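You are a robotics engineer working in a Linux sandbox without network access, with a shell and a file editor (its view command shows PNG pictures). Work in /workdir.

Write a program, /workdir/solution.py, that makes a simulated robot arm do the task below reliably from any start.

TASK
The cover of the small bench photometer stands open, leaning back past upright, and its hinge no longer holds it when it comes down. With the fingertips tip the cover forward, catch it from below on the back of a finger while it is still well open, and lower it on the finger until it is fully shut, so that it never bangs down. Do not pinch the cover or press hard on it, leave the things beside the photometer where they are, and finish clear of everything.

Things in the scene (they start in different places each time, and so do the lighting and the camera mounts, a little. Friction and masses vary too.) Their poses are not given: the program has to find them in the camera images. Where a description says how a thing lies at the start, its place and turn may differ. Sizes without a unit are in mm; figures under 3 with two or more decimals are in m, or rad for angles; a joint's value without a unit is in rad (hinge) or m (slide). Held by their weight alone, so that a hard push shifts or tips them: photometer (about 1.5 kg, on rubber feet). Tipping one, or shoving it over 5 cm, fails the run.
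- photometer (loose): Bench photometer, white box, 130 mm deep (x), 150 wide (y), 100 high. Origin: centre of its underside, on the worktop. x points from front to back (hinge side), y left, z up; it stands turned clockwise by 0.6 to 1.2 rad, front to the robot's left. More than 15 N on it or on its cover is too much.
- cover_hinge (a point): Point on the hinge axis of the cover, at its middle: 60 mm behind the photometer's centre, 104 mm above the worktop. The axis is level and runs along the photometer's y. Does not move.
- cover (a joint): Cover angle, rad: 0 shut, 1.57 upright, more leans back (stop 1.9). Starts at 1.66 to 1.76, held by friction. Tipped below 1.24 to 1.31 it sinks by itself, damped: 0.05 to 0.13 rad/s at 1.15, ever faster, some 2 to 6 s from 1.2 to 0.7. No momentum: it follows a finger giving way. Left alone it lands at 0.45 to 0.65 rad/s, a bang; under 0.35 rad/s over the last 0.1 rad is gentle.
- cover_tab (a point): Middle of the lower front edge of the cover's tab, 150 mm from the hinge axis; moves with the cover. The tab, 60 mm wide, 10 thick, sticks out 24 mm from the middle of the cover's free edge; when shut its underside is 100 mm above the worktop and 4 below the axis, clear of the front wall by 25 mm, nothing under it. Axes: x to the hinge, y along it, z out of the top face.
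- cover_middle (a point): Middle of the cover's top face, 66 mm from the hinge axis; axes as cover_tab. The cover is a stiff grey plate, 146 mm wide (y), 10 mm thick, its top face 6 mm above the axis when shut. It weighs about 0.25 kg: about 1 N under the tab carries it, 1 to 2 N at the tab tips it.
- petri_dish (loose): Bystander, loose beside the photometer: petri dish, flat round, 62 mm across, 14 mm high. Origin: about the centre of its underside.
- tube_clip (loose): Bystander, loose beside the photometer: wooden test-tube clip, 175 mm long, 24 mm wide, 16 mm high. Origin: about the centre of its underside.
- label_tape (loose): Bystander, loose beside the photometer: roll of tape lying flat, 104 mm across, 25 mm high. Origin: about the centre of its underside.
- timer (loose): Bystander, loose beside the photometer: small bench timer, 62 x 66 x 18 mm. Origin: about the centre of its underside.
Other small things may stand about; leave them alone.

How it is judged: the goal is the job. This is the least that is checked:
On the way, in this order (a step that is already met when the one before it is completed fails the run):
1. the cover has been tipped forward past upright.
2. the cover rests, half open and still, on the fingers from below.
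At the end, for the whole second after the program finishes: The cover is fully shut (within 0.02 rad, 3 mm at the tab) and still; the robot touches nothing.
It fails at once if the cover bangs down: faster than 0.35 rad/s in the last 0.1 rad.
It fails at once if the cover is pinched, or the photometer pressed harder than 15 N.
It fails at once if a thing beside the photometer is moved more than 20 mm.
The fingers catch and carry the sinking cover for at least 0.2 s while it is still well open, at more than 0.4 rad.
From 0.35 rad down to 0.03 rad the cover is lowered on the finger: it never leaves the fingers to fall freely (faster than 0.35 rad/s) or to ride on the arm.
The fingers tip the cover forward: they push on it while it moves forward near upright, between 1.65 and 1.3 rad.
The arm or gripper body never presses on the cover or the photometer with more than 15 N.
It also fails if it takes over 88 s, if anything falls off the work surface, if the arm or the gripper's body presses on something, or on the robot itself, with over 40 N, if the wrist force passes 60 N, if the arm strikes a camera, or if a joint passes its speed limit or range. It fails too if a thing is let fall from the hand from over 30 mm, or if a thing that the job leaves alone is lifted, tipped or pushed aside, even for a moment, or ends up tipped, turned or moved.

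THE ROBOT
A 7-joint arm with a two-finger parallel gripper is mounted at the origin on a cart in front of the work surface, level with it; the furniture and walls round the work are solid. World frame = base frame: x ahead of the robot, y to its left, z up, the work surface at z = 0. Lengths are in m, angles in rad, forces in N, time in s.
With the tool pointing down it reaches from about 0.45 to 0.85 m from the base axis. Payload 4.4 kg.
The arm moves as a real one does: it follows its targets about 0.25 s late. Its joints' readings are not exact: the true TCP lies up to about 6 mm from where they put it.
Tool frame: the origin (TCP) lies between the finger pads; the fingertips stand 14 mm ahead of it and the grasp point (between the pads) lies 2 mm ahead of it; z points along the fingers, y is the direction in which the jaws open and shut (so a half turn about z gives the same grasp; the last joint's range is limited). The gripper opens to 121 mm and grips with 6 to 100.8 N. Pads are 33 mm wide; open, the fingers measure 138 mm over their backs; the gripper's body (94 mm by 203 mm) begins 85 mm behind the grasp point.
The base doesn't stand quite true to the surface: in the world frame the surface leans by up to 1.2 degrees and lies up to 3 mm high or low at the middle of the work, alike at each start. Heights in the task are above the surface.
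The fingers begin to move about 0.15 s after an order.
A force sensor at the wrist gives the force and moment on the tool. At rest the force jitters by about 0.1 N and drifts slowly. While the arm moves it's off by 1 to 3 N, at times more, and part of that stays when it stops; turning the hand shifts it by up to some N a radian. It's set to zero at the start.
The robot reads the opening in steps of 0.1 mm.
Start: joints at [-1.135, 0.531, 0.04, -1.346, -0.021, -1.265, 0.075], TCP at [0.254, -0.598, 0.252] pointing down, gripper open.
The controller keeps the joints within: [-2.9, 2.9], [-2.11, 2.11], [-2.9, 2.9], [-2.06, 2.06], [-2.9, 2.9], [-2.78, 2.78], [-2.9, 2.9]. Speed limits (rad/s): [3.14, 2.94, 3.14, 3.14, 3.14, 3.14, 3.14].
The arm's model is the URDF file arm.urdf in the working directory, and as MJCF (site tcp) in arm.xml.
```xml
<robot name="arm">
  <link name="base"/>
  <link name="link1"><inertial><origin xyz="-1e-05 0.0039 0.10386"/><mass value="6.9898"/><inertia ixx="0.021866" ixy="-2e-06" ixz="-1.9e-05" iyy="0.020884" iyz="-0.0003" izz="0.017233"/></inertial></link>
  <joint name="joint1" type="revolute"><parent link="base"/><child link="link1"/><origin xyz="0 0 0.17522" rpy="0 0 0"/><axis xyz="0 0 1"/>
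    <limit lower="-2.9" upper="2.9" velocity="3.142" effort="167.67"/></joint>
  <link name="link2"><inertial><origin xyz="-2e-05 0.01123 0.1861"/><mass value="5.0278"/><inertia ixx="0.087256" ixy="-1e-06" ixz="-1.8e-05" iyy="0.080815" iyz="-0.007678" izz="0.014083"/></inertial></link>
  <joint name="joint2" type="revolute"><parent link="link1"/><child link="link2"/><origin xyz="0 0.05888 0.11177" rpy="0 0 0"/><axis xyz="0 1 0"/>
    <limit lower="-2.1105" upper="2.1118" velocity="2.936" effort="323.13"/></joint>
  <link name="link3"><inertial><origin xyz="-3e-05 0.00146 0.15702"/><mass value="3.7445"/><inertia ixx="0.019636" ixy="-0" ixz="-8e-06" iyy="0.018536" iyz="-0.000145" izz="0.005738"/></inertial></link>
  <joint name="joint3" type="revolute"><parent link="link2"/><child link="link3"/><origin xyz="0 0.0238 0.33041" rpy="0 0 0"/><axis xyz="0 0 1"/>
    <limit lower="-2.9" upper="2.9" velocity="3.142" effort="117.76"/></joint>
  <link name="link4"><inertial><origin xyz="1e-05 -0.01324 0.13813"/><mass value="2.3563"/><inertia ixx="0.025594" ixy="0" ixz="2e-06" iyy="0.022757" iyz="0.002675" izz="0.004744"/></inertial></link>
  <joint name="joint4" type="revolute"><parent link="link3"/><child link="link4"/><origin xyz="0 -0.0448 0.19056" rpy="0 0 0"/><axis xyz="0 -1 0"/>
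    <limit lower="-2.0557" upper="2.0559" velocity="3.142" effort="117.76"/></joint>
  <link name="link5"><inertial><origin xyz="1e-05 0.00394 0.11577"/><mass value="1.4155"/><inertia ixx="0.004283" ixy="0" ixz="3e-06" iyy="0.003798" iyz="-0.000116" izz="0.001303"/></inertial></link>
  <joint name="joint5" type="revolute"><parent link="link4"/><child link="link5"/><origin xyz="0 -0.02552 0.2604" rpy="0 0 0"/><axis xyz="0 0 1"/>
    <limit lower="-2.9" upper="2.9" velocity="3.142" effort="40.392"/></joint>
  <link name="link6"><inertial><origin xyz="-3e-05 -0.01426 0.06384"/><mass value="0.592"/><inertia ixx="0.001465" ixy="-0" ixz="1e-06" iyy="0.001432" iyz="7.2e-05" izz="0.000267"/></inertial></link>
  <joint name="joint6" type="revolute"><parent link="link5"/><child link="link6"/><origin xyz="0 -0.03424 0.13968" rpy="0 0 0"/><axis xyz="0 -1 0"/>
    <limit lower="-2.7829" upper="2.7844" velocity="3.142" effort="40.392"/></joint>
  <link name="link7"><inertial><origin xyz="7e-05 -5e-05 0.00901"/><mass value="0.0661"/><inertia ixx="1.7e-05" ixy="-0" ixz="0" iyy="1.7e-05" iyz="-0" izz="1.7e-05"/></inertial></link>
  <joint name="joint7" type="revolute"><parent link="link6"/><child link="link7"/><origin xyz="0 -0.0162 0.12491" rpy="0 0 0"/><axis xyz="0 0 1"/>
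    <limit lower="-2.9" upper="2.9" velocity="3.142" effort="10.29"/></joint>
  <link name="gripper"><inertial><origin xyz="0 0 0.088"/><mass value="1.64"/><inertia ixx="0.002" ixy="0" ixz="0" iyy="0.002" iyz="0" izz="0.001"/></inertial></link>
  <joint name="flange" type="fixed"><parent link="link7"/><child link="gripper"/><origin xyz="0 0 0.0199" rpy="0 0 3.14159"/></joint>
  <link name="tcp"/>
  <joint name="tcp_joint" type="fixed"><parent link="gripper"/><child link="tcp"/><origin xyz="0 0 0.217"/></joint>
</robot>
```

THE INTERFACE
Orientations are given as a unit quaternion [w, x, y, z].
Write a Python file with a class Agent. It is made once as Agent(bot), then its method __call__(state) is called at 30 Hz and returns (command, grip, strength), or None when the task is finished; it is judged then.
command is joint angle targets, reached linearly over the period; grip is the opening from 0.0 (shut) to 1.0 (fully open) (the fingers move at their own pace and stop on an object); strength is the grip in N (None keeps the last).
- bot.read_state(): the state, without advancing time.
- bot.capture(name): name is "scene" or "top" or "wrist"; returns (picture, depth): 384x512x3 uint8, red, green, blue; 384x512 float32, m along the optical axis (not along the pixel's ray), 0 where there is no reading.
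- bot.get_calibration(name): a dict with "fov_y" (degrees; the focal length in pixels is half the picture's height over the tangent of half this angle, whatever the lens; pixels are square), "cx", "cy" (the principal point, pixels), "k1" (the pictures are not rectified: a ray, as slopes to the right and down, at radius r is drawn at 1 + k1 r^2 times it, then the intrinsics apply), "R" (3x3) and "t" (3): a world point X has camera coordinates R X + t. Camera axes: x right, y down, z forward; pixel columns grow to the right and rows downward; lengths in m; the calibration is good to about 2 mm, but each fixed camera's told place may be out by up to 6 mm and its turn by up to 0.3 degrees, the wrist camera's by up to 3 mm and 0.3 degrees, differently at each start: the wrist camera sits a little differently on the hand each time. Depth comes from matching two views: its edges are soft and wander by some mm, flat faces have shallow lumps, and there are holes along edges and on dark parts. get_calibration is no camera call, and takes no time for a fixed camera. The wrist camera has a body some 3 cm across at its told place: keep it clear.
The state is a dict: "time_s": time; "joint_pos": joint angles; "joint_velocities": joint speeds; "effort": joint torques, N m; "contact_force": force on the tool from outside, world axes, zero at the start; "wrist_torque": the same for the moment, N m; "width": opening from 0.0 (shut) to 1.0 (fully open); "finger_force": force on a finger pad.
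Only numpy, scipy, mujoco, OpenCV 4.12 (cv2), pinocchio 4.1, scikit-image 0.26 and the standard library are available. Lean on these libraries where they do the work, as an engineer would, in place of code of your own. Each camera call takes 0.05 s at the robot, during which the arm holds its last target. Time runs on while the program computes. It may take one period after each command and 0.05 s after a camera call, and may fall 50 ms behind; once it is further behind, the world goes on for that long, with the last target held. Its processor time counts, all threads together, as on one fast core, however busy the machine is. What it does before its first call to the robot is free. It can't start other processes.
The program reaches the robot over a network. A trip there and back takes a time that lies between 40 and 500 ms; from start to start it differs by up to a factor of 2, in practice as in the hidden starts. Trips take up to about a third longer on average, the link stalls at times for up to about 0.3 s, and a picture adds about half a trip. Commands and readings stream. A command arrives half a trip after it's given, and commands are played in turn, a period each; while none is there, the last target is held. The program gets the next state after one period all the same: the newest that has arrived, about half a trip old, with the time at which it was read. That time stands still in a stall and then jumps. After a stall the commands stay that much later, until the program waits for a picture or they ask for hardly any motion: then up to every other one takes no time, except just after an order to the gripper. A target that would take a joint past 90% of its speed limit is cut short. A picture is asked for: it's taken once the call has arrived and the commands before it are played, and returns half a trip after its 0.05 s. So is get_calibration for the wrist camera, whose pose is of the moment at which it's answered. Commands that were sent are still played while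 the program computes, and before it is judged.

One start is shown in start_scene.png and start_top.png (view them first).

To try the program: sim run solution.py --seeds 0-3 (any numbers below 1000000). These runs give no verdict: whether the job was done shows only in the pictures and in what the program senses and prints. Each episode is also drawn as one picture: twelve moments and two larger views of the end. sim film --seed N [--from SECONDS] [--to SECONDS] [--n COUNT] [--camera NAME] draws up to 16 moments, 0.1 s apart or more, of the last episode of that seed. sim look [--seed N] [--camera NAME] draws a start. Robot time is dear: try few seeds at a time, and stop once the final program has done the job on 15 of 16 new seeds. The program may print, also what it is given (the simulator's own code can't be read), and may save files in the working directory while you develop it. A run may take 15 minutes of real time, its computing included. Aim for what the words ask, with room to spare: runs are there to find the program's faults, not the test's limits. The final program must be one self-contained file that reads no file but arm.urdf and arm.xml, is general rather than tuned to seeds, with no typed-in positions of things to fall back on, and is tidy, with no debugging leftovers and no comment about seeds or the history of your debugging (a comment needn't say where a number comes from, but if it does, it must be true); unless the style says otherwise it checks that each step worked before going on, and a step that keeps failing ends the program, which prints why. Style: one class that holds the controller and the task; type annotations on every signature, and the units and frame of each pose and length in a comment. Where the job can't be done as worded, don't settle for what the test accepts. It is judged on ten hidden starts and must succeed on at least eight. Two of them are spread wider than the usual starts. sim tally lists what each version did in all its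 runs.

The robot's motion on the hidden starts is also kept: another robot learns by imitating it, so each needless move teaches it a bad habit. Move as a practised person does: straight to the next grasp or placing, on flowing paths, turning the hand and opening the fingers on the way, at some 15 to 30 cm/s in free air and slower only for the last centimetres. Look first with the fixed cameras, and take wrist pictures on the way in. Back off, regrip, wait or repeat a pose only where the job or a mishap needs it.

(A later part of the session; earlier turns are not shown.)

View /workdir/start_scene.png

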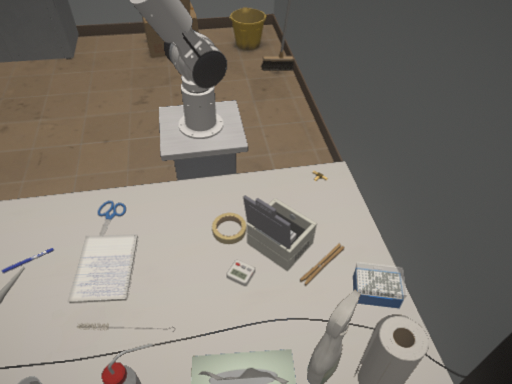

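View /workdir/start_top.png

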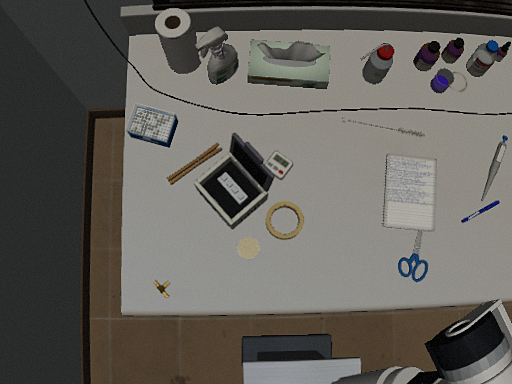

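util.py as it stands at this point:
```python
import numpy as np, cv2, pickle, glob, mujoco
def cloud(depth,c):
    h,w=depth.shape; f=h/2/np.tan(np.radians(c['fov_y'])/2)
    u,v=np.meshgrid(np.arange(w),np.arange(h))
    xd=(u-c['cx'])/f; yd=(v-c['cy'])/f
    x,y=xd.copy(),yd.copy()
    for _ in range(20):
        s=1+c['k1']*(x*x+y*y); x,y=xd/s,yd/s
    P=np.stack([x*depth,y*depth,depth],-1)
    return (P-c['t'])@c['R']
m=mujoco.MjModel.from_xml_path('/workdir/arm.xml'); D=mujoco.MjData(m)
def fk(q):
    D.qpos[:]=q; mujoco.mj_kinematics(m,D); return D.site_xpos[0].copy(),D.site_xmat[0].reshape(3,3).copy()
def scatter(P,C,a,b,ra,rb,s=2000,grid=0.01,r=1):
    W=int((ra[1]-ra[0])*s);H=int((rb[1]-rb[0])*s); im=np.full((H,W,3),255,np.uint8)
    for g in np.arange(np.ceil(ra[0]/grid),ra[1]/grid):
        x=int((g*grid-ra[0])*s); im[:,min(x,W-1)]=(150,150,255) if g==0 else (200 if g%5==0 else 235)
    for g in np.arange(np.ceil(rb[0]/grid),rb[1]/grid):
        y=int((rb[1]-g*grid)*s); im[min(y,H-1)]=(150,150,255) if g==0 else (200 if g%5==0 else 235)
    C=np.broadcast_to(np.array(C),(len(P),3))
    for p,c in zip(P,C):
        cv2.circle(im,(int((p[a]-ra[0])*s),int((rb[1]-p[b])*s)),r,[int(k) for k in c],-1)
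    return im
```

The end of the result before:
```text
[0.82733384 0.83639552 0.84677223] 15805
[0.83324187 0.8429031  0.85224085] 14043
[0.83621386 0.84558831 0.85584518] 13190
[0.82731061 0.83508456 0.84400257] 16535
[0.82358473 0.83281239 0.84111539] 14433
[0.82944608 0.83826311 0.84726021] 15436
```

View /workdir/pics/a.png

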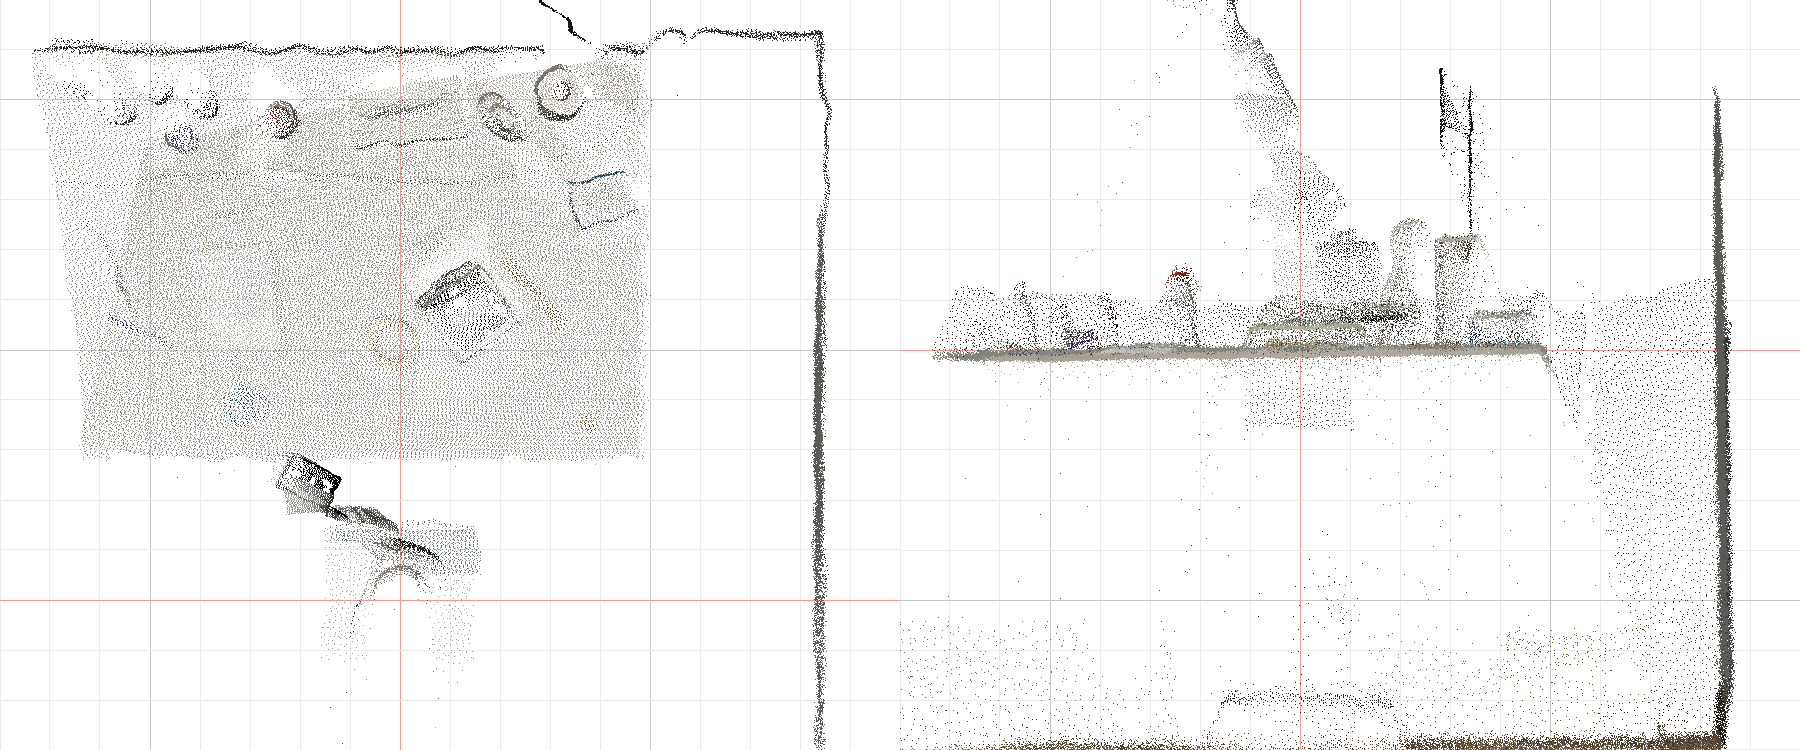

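```bash
cd /workdir; cat > proto.py <<'E'
from util import *
import time
from scipy.optimize import least_squares
from scipy.spatial.transform import Rotation as Rot
def plane(P):
    Q=P[(abs(P[:,2])<.03)&(P[:,0]>.33)&(P[:,0]<.85)&(abs(P[:,1])<.45)][::7]
    A=np.c_[Q[:,:2],np.ones(len(Q))];k=np.ones(len(Q),bool)
    for tol in (.012,.008,.006,.006):
        c=np.linalg.lstsq(A[k],Q[k,2],rcond=None)[0];k=abs(A@c-Q[:,2])<tol
    return c
def box(P,lo,hi):
    lo,hi=np.array(lo),np.array(hi);q=abs(P-(lo+hi)/2)-(hi-lo)/2
    return np.linalg.norm(np.maximum(q,0),axis=1)+np.minimum(q.max(1),0)
def tocover(L,th):
    x,z=L[:,0]-.06,L[:,2]-.104;c,s=np.cos(th),np.sin(th)
    return np.c_[-c*x+s*z,L[:,1],s*x+c*z]
def sdf(L,th):
    b=np.maximum(box(L,(-.065,-.075,0),(.065,.075,.1)),-box(L,(-.055,-.065,.075),(.055,.065,.2)))
    C=tocover(L,th)
    return np.minimum(b,np.minimum(box(C,(0,-.073,-.004),(.126,.073,.006)),box(C,(0,-.03,-.004),(.15,.03,.006))))
def frame(p,c):
    z=np.array([-c[0],-c[1],1]);z/=np.linalg.norm(z);y=np.cross(z,[np.cos(p[2]),np.sin(p[2]),0]);y/=np.linalg.norm(y)
    return np.array([p[0],p[1],c@[p[0],p[1],1]]),np.c_[np.cross(y,z),y,z]
def proj(X,c):
    P=X@c['R'].T+c['t'];xy=P[:,:2]/P[:,2:];f=192/np.tan(np.radians(c['fov_y'])/2)
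    return xy*(1+c['k1']*(xy**2).sum(1,keepdims=True))*f+[c['cx'],c['cy']]
def draw(im,c,o,R,th,s=4):
    im=cv2.resize(im[...,::-1],None,fx=s,fy=s,interpolation=cv2.INTER_CUBIC)
    def cv(r,y,h): return [.06-r*np.cos(th)+h*np.sin(th),y,.104+r*np.sin(th)+h*np.cos(th)]
    L=[[(-.065,-.075,.1),(.065,-.075,.1),(.065,.075,.1),(-.065,.075,.1)]]
    for h in(-.004,.006): L.append([cv(r,y,h) for r,y in[(0,-.073),(.126,-.073),(.126,-.03),(.15,-.03),(.15,.03),(.126,.03),(.126,.073),(0,.073)]])
    for l in L:
        l=np.array(l+l[:1]);l=np.vstack([np.linspace(a,b,8) for a,b in zip(l,l[1:])])
        cv2.polylines(im,[((proj(l@R.T+o,c)+.5)*s).astype(np.int32)],False,(0,0,255),1)
    return im
def coarse(d):
    Ps=[]
    for n in('top','scene'):
        im,dep,c=d[n];P=cloud(dep,c)[dep>0];pl=plane(P);Ps.append((P,pl))
    pl=(Ps[0][1]+Ps[1][1])/2
    P=np.vstack([np.c_[P[:,:2],P[:,2]-P[:,:2]@c[:2]-c[2]] for P,c in Ps])
    P=P[(P[:,2]>.045)&(P[:,2]<.3)&(P[:,0]>.3)&(P[:,0]<.9)&(abs(P[:,1])<.5)]
    g=.005;ij=((P[:,:2]-[.2,-.6])/g).astype(int);H=np.zeros((160,240),np.float32);np.maximum.at(H,tuple(ij.T),P[:,2])
    best=(9e9,)
    u=np.stack(np.meshgrid(*[np.arange(-24,25)*g]*2,indexing='ij'),-1)
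    for yaw in np.arange(-1.6,-.19,.1):
        x=u@[np.cos(yaw),np.sin(yaw)];y=u@[-np.sin(yaw),np.cos(yaw)]
        T=np.where((abs(y)<.075)&(x>-.065)&(x<.09),np.where(x>.06,.22,.095),0).astype(np.float32)
        s=cv2.matchTemplate(H,T,cv2.TM_SQDIFF)/(T**2).sum();i=np.unravel_index(s.argmin(),s.shape)
        best=min(best,(s[i],.2+(i[0]+24.5)*g,-.6+(i[1]+24.5)*g,yaw))
    P=P[np.linalg.norm(P[:,:2]-best[1:3],axis=1)<.14][::4]
    def res(p):
        o,R=frame(p,np.zeros(3));return sdf((P-o)@R,p[3])
    r=least_squares(res,[*best[1:],1.7],loss='soft_l1',f_scale=.003,x_scale=[.01,.01,.1,.1],max_nfev=15)
    print(np.round(best,3),r.x.round(3),np.median(abs(r.fun)).round(4),len(P),Ps[0][1].round(4),Ps[1][1].round(4))
    return r.x,pl
if __name__=='__main__':
  rows=[]
  for f in sorted(glob.glob('data/g*.pkl')):
    d=pickle.load(open(f,'rb'));p,pl=coarse(d);o,R=frame(p,pl);r=[]
    for n in('top','scene'):
        im=draw(d[n][0],d[n][2],o,R,p[3]);u,v=(proj((o+[0,0,.13])[None],d[n][2])[0]*4).astype(int);r.append(im[v-230:v+230,u-230:u+230])
    rows.append(np.hstack(r))
  cv2.imwrite('pics/a.png',np.hstack([np.vstack(rows[:3]),np.vstack(rows[3:])]))
E
python proto.py
```

View /workdir/pics/a.png

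```text
[ 0.266  0.572  0.143 -0.6  ] [ 0.572  0.14  -0.64   1.728] 0.0048 1551 [-0.0063  0.0115  0.0024] [-0.005   0.0132 -0.0049]
[ 0.239  0.602  0.103 -1.2  ] [ 0.604  0.095 -1.156  1.664] 0.0036 1580 [-0.0039  0.0086  0.0008] [-0.0057  0.0152  0.0047]
[ 0.227  0.608  0.033 -1.1  ] [ 0.601  0.035 -1.112  1.728] 0.0036 1504 [-0.0008  0.0088 -0.0009] [-0.0037  0.0154 -0.0111]
[ 0.196  0.518  0.133 -0.9  ] [ 0.52   0.123 -0.856  1.666] 0.003 1430 [-0.0042  0.0032  0.0001] [-0.0027  0.0074 -0.0041]
[ 0.224  0.508  0.108 -1.2  ] [ 0.503  0.111 -1.166  1.706] 0.0048 1395 [-0.0046  0.0098 -0.0083] [-0.0075  0.0085  0.0078]
[ 0.231  0.518  0.263 -1.   ] [ 0.517  0.258 -0.997  1.715] 0.003 1311 [-0.0022  0.0106 -0.0001] [-0.0058  0.0079 -0.0031]
```

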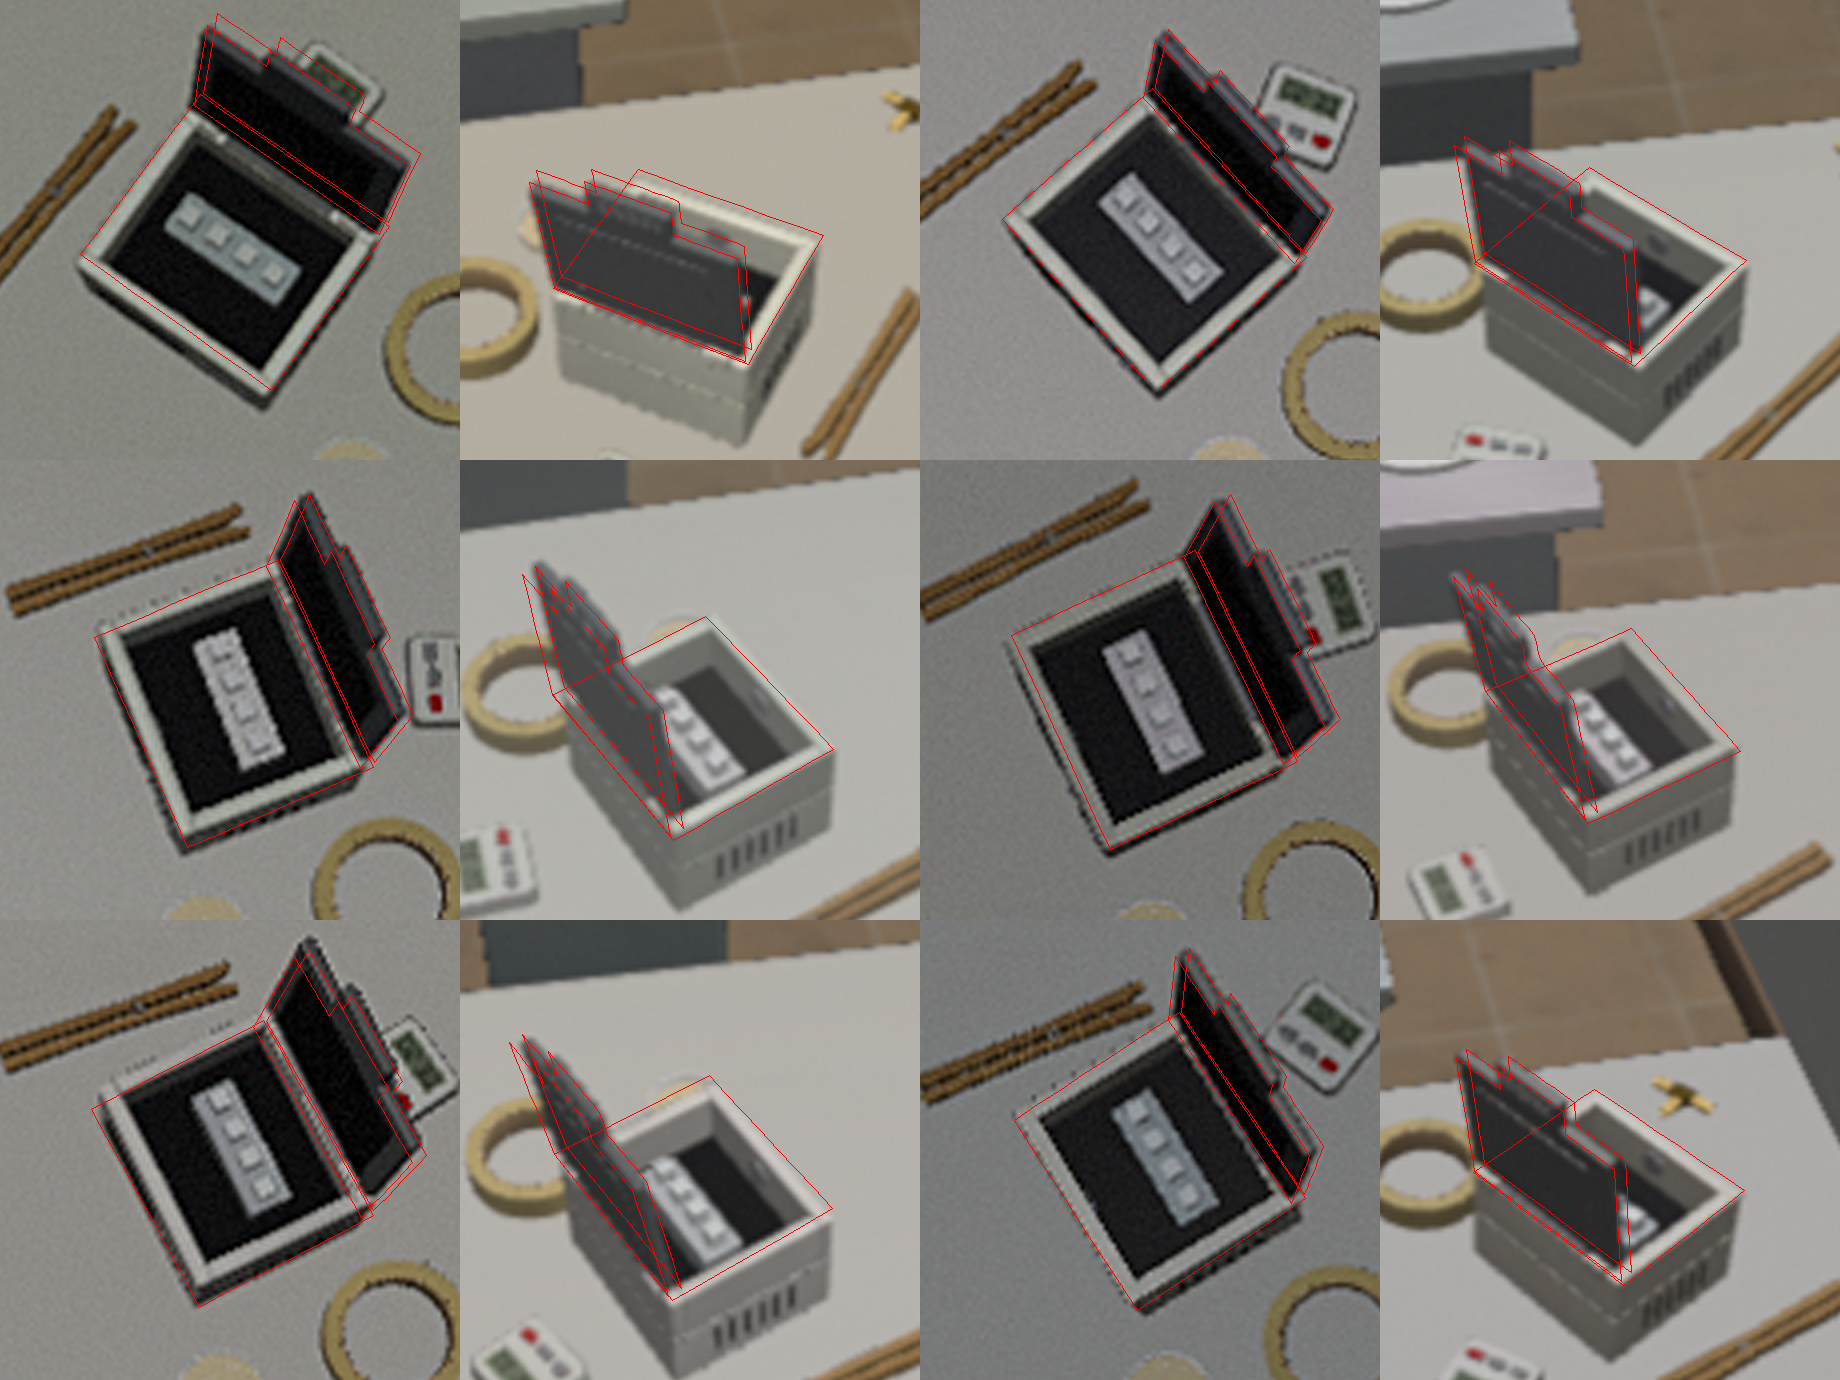

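```bash
cd /workdir; (grep -v '^from util' util.py; sed -n '2,/^if __name__/p' proto.py | head -n -1; cat <<'E'
def ik(q,p,R):
    q=q.copy();J=np.zeros((6,7))
    for _ in range(4):
        a,B=fk(q);mujoco.mj_comPos(m,D);mujoco.mj_jacSite(m,D,J[:3],J[3:],0)
        e=np.r_[p-a,Rot.from_matrix(R@B.T).as_rotvec()]
        q+=J.T@np.linalg.solve(J@J.T+1e-5*np.eye(6),e)
    return q
class Agent:
    def __init__(s,bot): s.bot=bot;s.g=s.run()
    def __call__(s,st): s.st=st;return next(s.g,None)
    def run(s):
        d={n:s.bot.capture(n)+(s.bot.get_calibration(n),) for n in('top','scene')}
        p,pl=coarse(d);o,R=frame(p,pl);q=s.st['joint_pos'].copy();d['w']=[];d['log']=[]
        for x,z,al,T in((.11,.29,1.35,4),(.02,.31,1.1,2),(-.09,.24,.85,2),(-.15,.14,.7,2)):
            z_=np.array([np.cos(al),0,-np.sin(al)]);y_=np.array([np.sin(al),0,np.cos(al)])
            R1=R@np.c_[np.cross(y_,z_),y_,z_];p1=o+R@([x,0,z]-.014*z_);p0,R0=fk(q);rv=Rot.from_matrix(R1@R0.T).as_rotvec()
            for u in np.linspace(0,1,T*30):
                u=u*u*(3-2*u);q=ik(q,p0+(p1-p0)*u,Rot.from_rotvec(rv*u).as_matrix()@R0);d['log'].append((q,s.st));yield q,0.,10.
            for _ in range(30): d['log'].append((q,s.st));yield q,0.,10.
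            d['w'].append(s.bot.capture('wrist')+(s.bot.get_calibration('wrist'),s.bot.read_state(),q));print(q.round(2))
        pickle.dump(d,open(f'/workdir/data/w{p[0]:.3f}_{p[1]:.3f}.pkl','wb'))
E
) > explore.py; sim run explore.py --seeds 0-2; ls pics data
```

```text
seed 0: ran (18.02 s, 0.07 s of it while the program computed)
  peaks (forces smoothed over 0.04 s; joint_speed as a share of its limit): {'wrist_N': 0.48, 'joint_speed': 0.12}
  printed:
    [ 0.239  0.602  0.103 -1.2  ] [ 0.604  0.095 -1.156  1.664] 0.0036 1580 [-0.0039  0.0086  0.0008] [-0.0057  0.0152  0.0047]
    [-0.21  0.4   0.55 -1.5  -0.43 -1.3   0.  ]
    [ 0.06  0.35  0.54 -1.62 -0.65 -1.35  0.35]
    [ 0.37  0.5   0.54 -1.74 -0.87 -1.46  0.82]
    [ 0.56  0.73  0.51 -1.75 -0.98 -1.52  1.1 ]
seed 1: ran (19.52 s, 0.09 s of it while the program computed)
  peaks (forces smoothed over 0.04 s; joint_speed as a share of its limit): {'wrist_N': 0.88, 'joint_speed': 0.18}
  printed:
    [ 0.266  0.572  0.143 -0.6  ] [ 0.572  0.14  -0.64   1.728] 0.0048 1551 [-0.0063  0.0115  0.0024] [-0.005   0.0132 -0.0049]
    [-0.22  0.38  0.68 -1.56 -0.44 -1.2  -0.38]
    [-0.02  0.18  0.65 -1.87 -0.63 -1.06 -0.02]
    [ 0.3   0.22  0.7  -2.21 -1.   -1.1   0.71]
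    [ 0.55  0.5   0.7  -2.34 -1.22 -1.28  1.25]
seed 2: ran (19.95 s, 0.06 s of it while the program computed)
  peaks (forces smoothed over 0.04 s; joint_speed as a share of its limit): {'wrist_N': 0.46, 'joint_speed': 0.13}
  printed:
    [ 0.227  0.608  0.033 -1.1  ] [ 0.601  0.035 -1.112  1.728] 0.0036 1504 [-0.0008  0.0088 -0.0009] [-0.0037  0.0154 -0.0111]
    [-0.3   0.39  0.52 -1.52 -0.42 -1.24 -0.14]
    [-0.03  0.3   0.5  -1.72 -0.64 -1.23  0.24]
    [ 0.3   0.42  0.51 -1.91 -0.9  -1.32  0.78]
    [ 0.49  0.65  0.48 -1.95 -1.03 -1.39  1.14]
seed 0 drawn, picture: /workdir/pics/film_9_0.png
seed 1 drawn, picture: /workdir/pics/film_9_1.png
seed 2 drawn, picture: /workdir/pics/film_9_2.png
3 run
data:
g0_31830.pkl
g1_31858.pkl
g2_34020.pkl
g3_34527.pkl
g4_44604.pkl
g5_48310.pkl
w0.572_0.140.pkl
w0.601_0.035.pkl
w0.604_0.095.pkl

pics:
a.png
b.png
film_9_0.png
film_9_1.png
film_9_2.png
look_1.png
z.png
```

View /workdir/pics/film_9_1.png

```bash
cd /workdir; python - <<'E'
from proto import *
rows=[]
for f in sorted(glob.glob('data/w*.pkl'))[1:]:
    d=pickle.load(open(f,'rb'));r=[];r2=[]
    for im,dep,c,st,q in d['w']:
        P=cloud(dep,c);z=cv2.applyColorMap(np.clip((P[...,2]+.02)/.3*255,0,255).astype(np.uint8),cv2.COLORMAP_TURBO);z[dep==0]=0
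        r.append(im[...,::-1]);r2.append(z)
        p,R=fk(st['joint_pos']);print((R.T@(-c['R'].T@c['t']-p)).round(4),((fk(q)[0]-p)*1000).round(2),st['contact_force'].round(2),st['width'],st['finger_force'])
    rows+=[np.hstack(r),np.hstack(r2)]
cv2.imwrite('pics/a.png',np.vstack(rows))
E
```

View /workdir/pics/a.png

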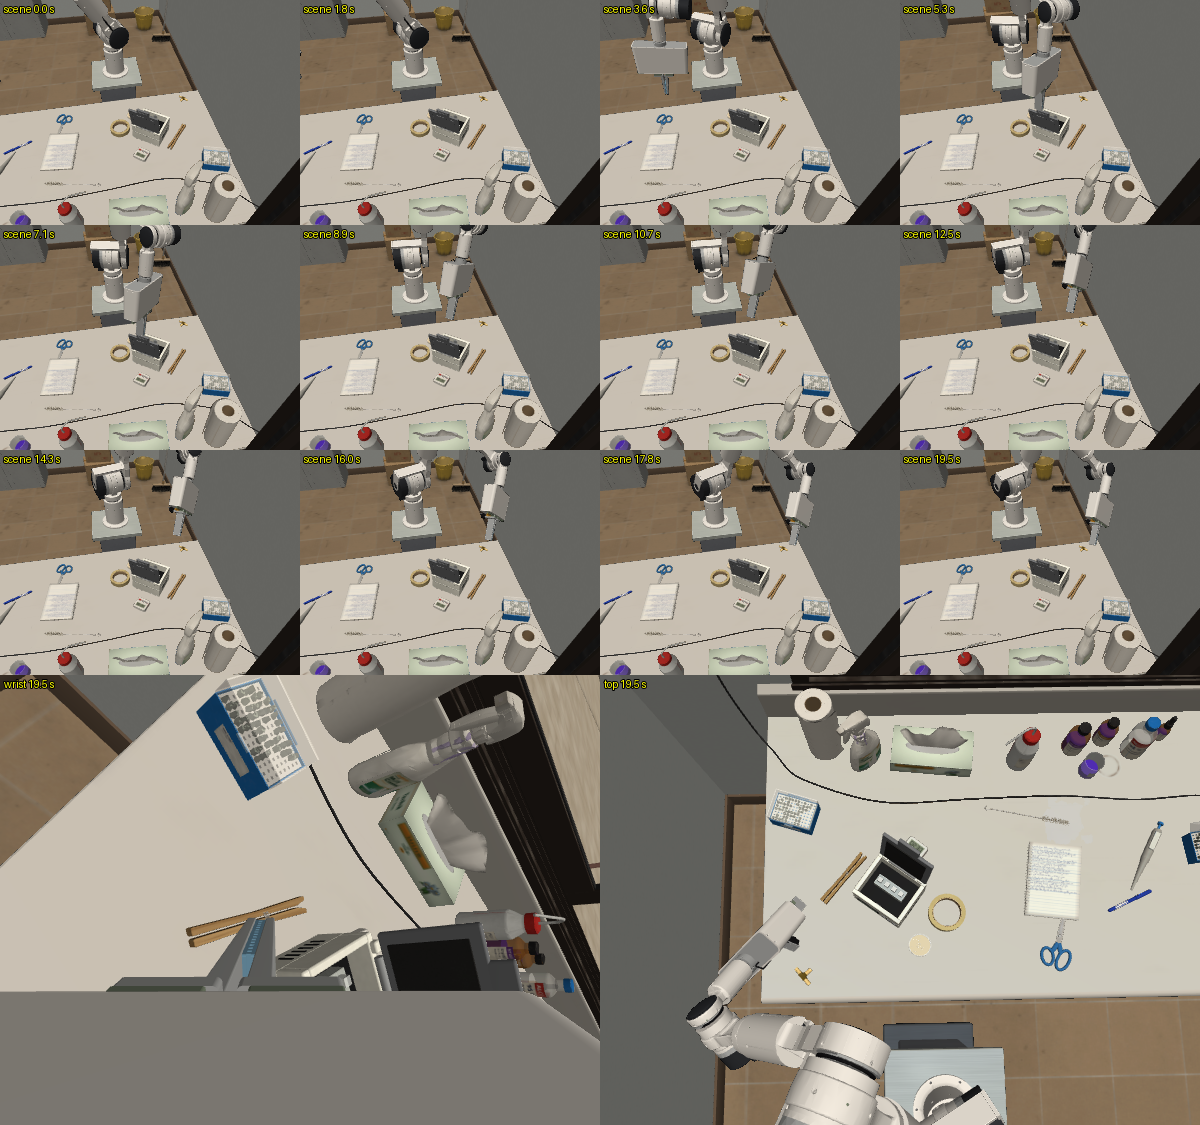

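```text
[ 0.0782  0.0217 -0.1969] [ 0.01 -0.   -0.04] [-0.37  0.41  0.12] 0.004491413474240423 0.0
[ 0.0782  0.0216 -0.1969] [-0.01  0.04  0.  ] [-0.1   0.45 -0.3 ] 0.004491413474240423 0.0
[ 0.0782  0.0216 -0.1969] [-0.02 -0.03 -0.01] [ 0.06  0.34 -0.03] 0.004491413474240423 0.0
[ 0.0782  0.0217 -0.1969] [-0.    0.02  0.01] [-0.3   0.27 -0.08] 0.004491413474240423 0.0
[ 0.0782  0.0217 -0.1969] [ 0.01  0.02 -0.  ] [-1.78 -1.3  -0.33] 0.004491413474240423 0.0
[ 0.0782  0.0216 -0.1969] [-0.    0.01  0.01] [-1.66 -1.48 -0.41] 0.004491413474240423 0.0
[ 0.0782  0.0217 -0.1969] [-0.03  0.05 -0.01] [-1.67 -1.37 -0.21] 0.004491413474240423 0.0
[ 0.0782  0.0217 -0.1969] [ 0.   -0.03  0.01] [-1.6  -1.69 -0.43] 0.004491413474240423 0.0
```

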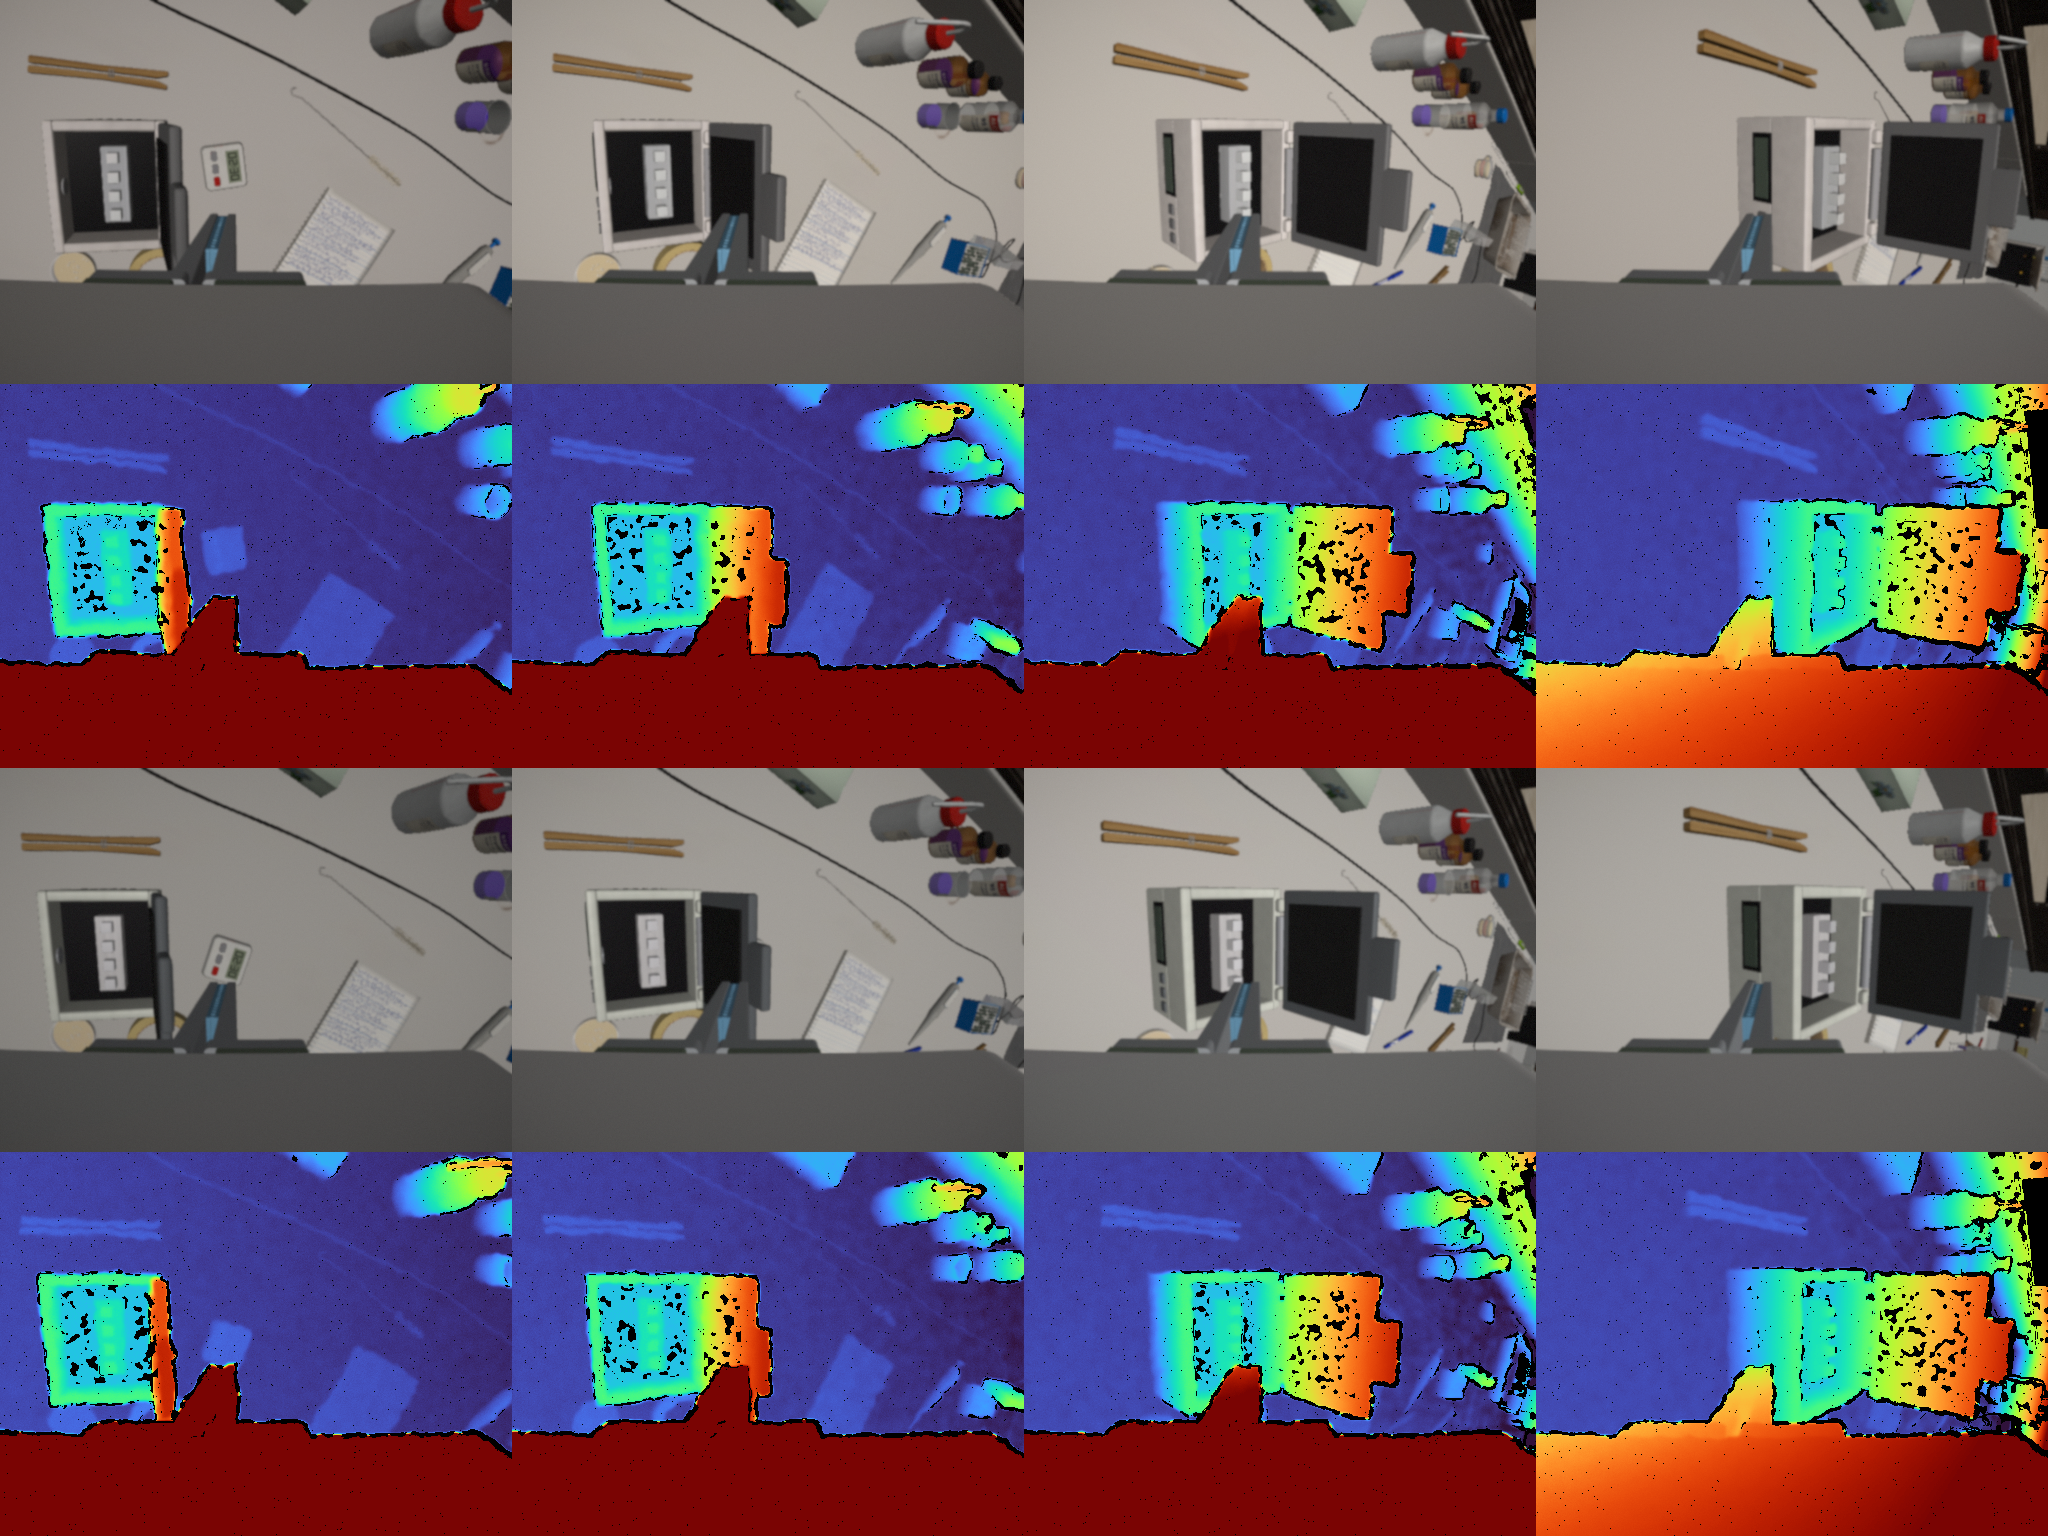

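```bash
cd /workdir; python - <<'E'
from proto import *
d=pickle.load(open(sorted(glob.glob('data/w*.pkl'))[1],'rb'))
im,dep,c,st,q=d['w'][0];p,R=fk(q)
P=(cloud(dep,c)-p)@R;k=(dep>0)&(dep<.24)
a=scatter(P[k],im[k][:,::-1],1,2,(-.11,.11),(-.13,.03),4000);b=scatter(P[k],im[k][:,::-1],0,2,(-.03,.05),(-.13,.03),4000)
z=cv2.resize(im[200:300,160:260,::-1],(640,640),interpolation=cv2.INTER_CUBIC)
def pj(X): return ((proj(np.array(X)@R.T+p,c)-[160,200]+.5)*6.4).astype(np.int32)
cv2.polylines(z,[pj([(.0165,-.0085,-.085),(.0165,-.0085,.014),(.0165,.0085,.014),(.0165,.0085,-.085)])],False,(0,0,255))
top=np.hstack([a,b,z])
p0,pl=coarse(d);ims=[]
for im,dep,c,st,q in d['w']:
    p,R=fk(q);P=cloud(dep,c)[dep>0];T=(P-p)@R;P=P[~((T[:,2]<.03)&(abs(T[:,1])<.015)|(T[:,2]<-.03))]
    o,Rp=frame(p0,pl);L=(P-o)@Rp;P=P[(sdf(L,p0[3])<.02)&(L[:,2]>.035)][::5]
    def res(x):
        o,R=frame(x,pl);return sdf((P-o-[0,0,x[4]])@R,x[3])
    r=least_squares(res,[*p0,0],loss='cauchy',f_scale=.002,x_scale=[.01,.01,.1,.1,.01]);print(r.x.round(4),np.median(abs(r.fun)),len(P),r.nfev)
    o,Rp=frame(r.x,pl);o[2]+=r.x[4];L=(P-o)@Rp
    k=abs(L[:,1])<.05;k2=L[:,0]<.04
    ims.append(np.vstack([scatter(L[k],(0,0,0),0,2,(-.1,.13),(.03,.27),2000),scatter(L[k2&(abs(L[:,0])<.04)],(0,0,0),1,2,(-.115,.115),(.03,.13),2000)]))
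cv2.imwrite('pics/a.png',np.vstack([top[:,:1840],np.hstack(ims)[:,:1840]]))
E
```

View /workdir/pics/a.png

```text
[ 0.227  0.608  0.033 -1.1  ] [ 0.601  0.035 -1.112  1.728] 0.0036 1504 [-0.0008  0.0088 -0.0009] [-0.0037  0.0154 -0.0111]
[ 0.6022  0.0273 -1.1462  1.6712  0.0022] 0.003185185107409231 3296 8
[ 0.6012  0.0292 -1.1432  1.6961  0.0021] 0.0020765915065700294 3940 9
[ 0.5964  0.0337 -1.1473  1.7599  0.0027] 0.002369913283133643 5119 15
[ 0.5991  0.0346 -1.1469  1.7595  0.0047] 0.0018974598383394332 6051 14
```

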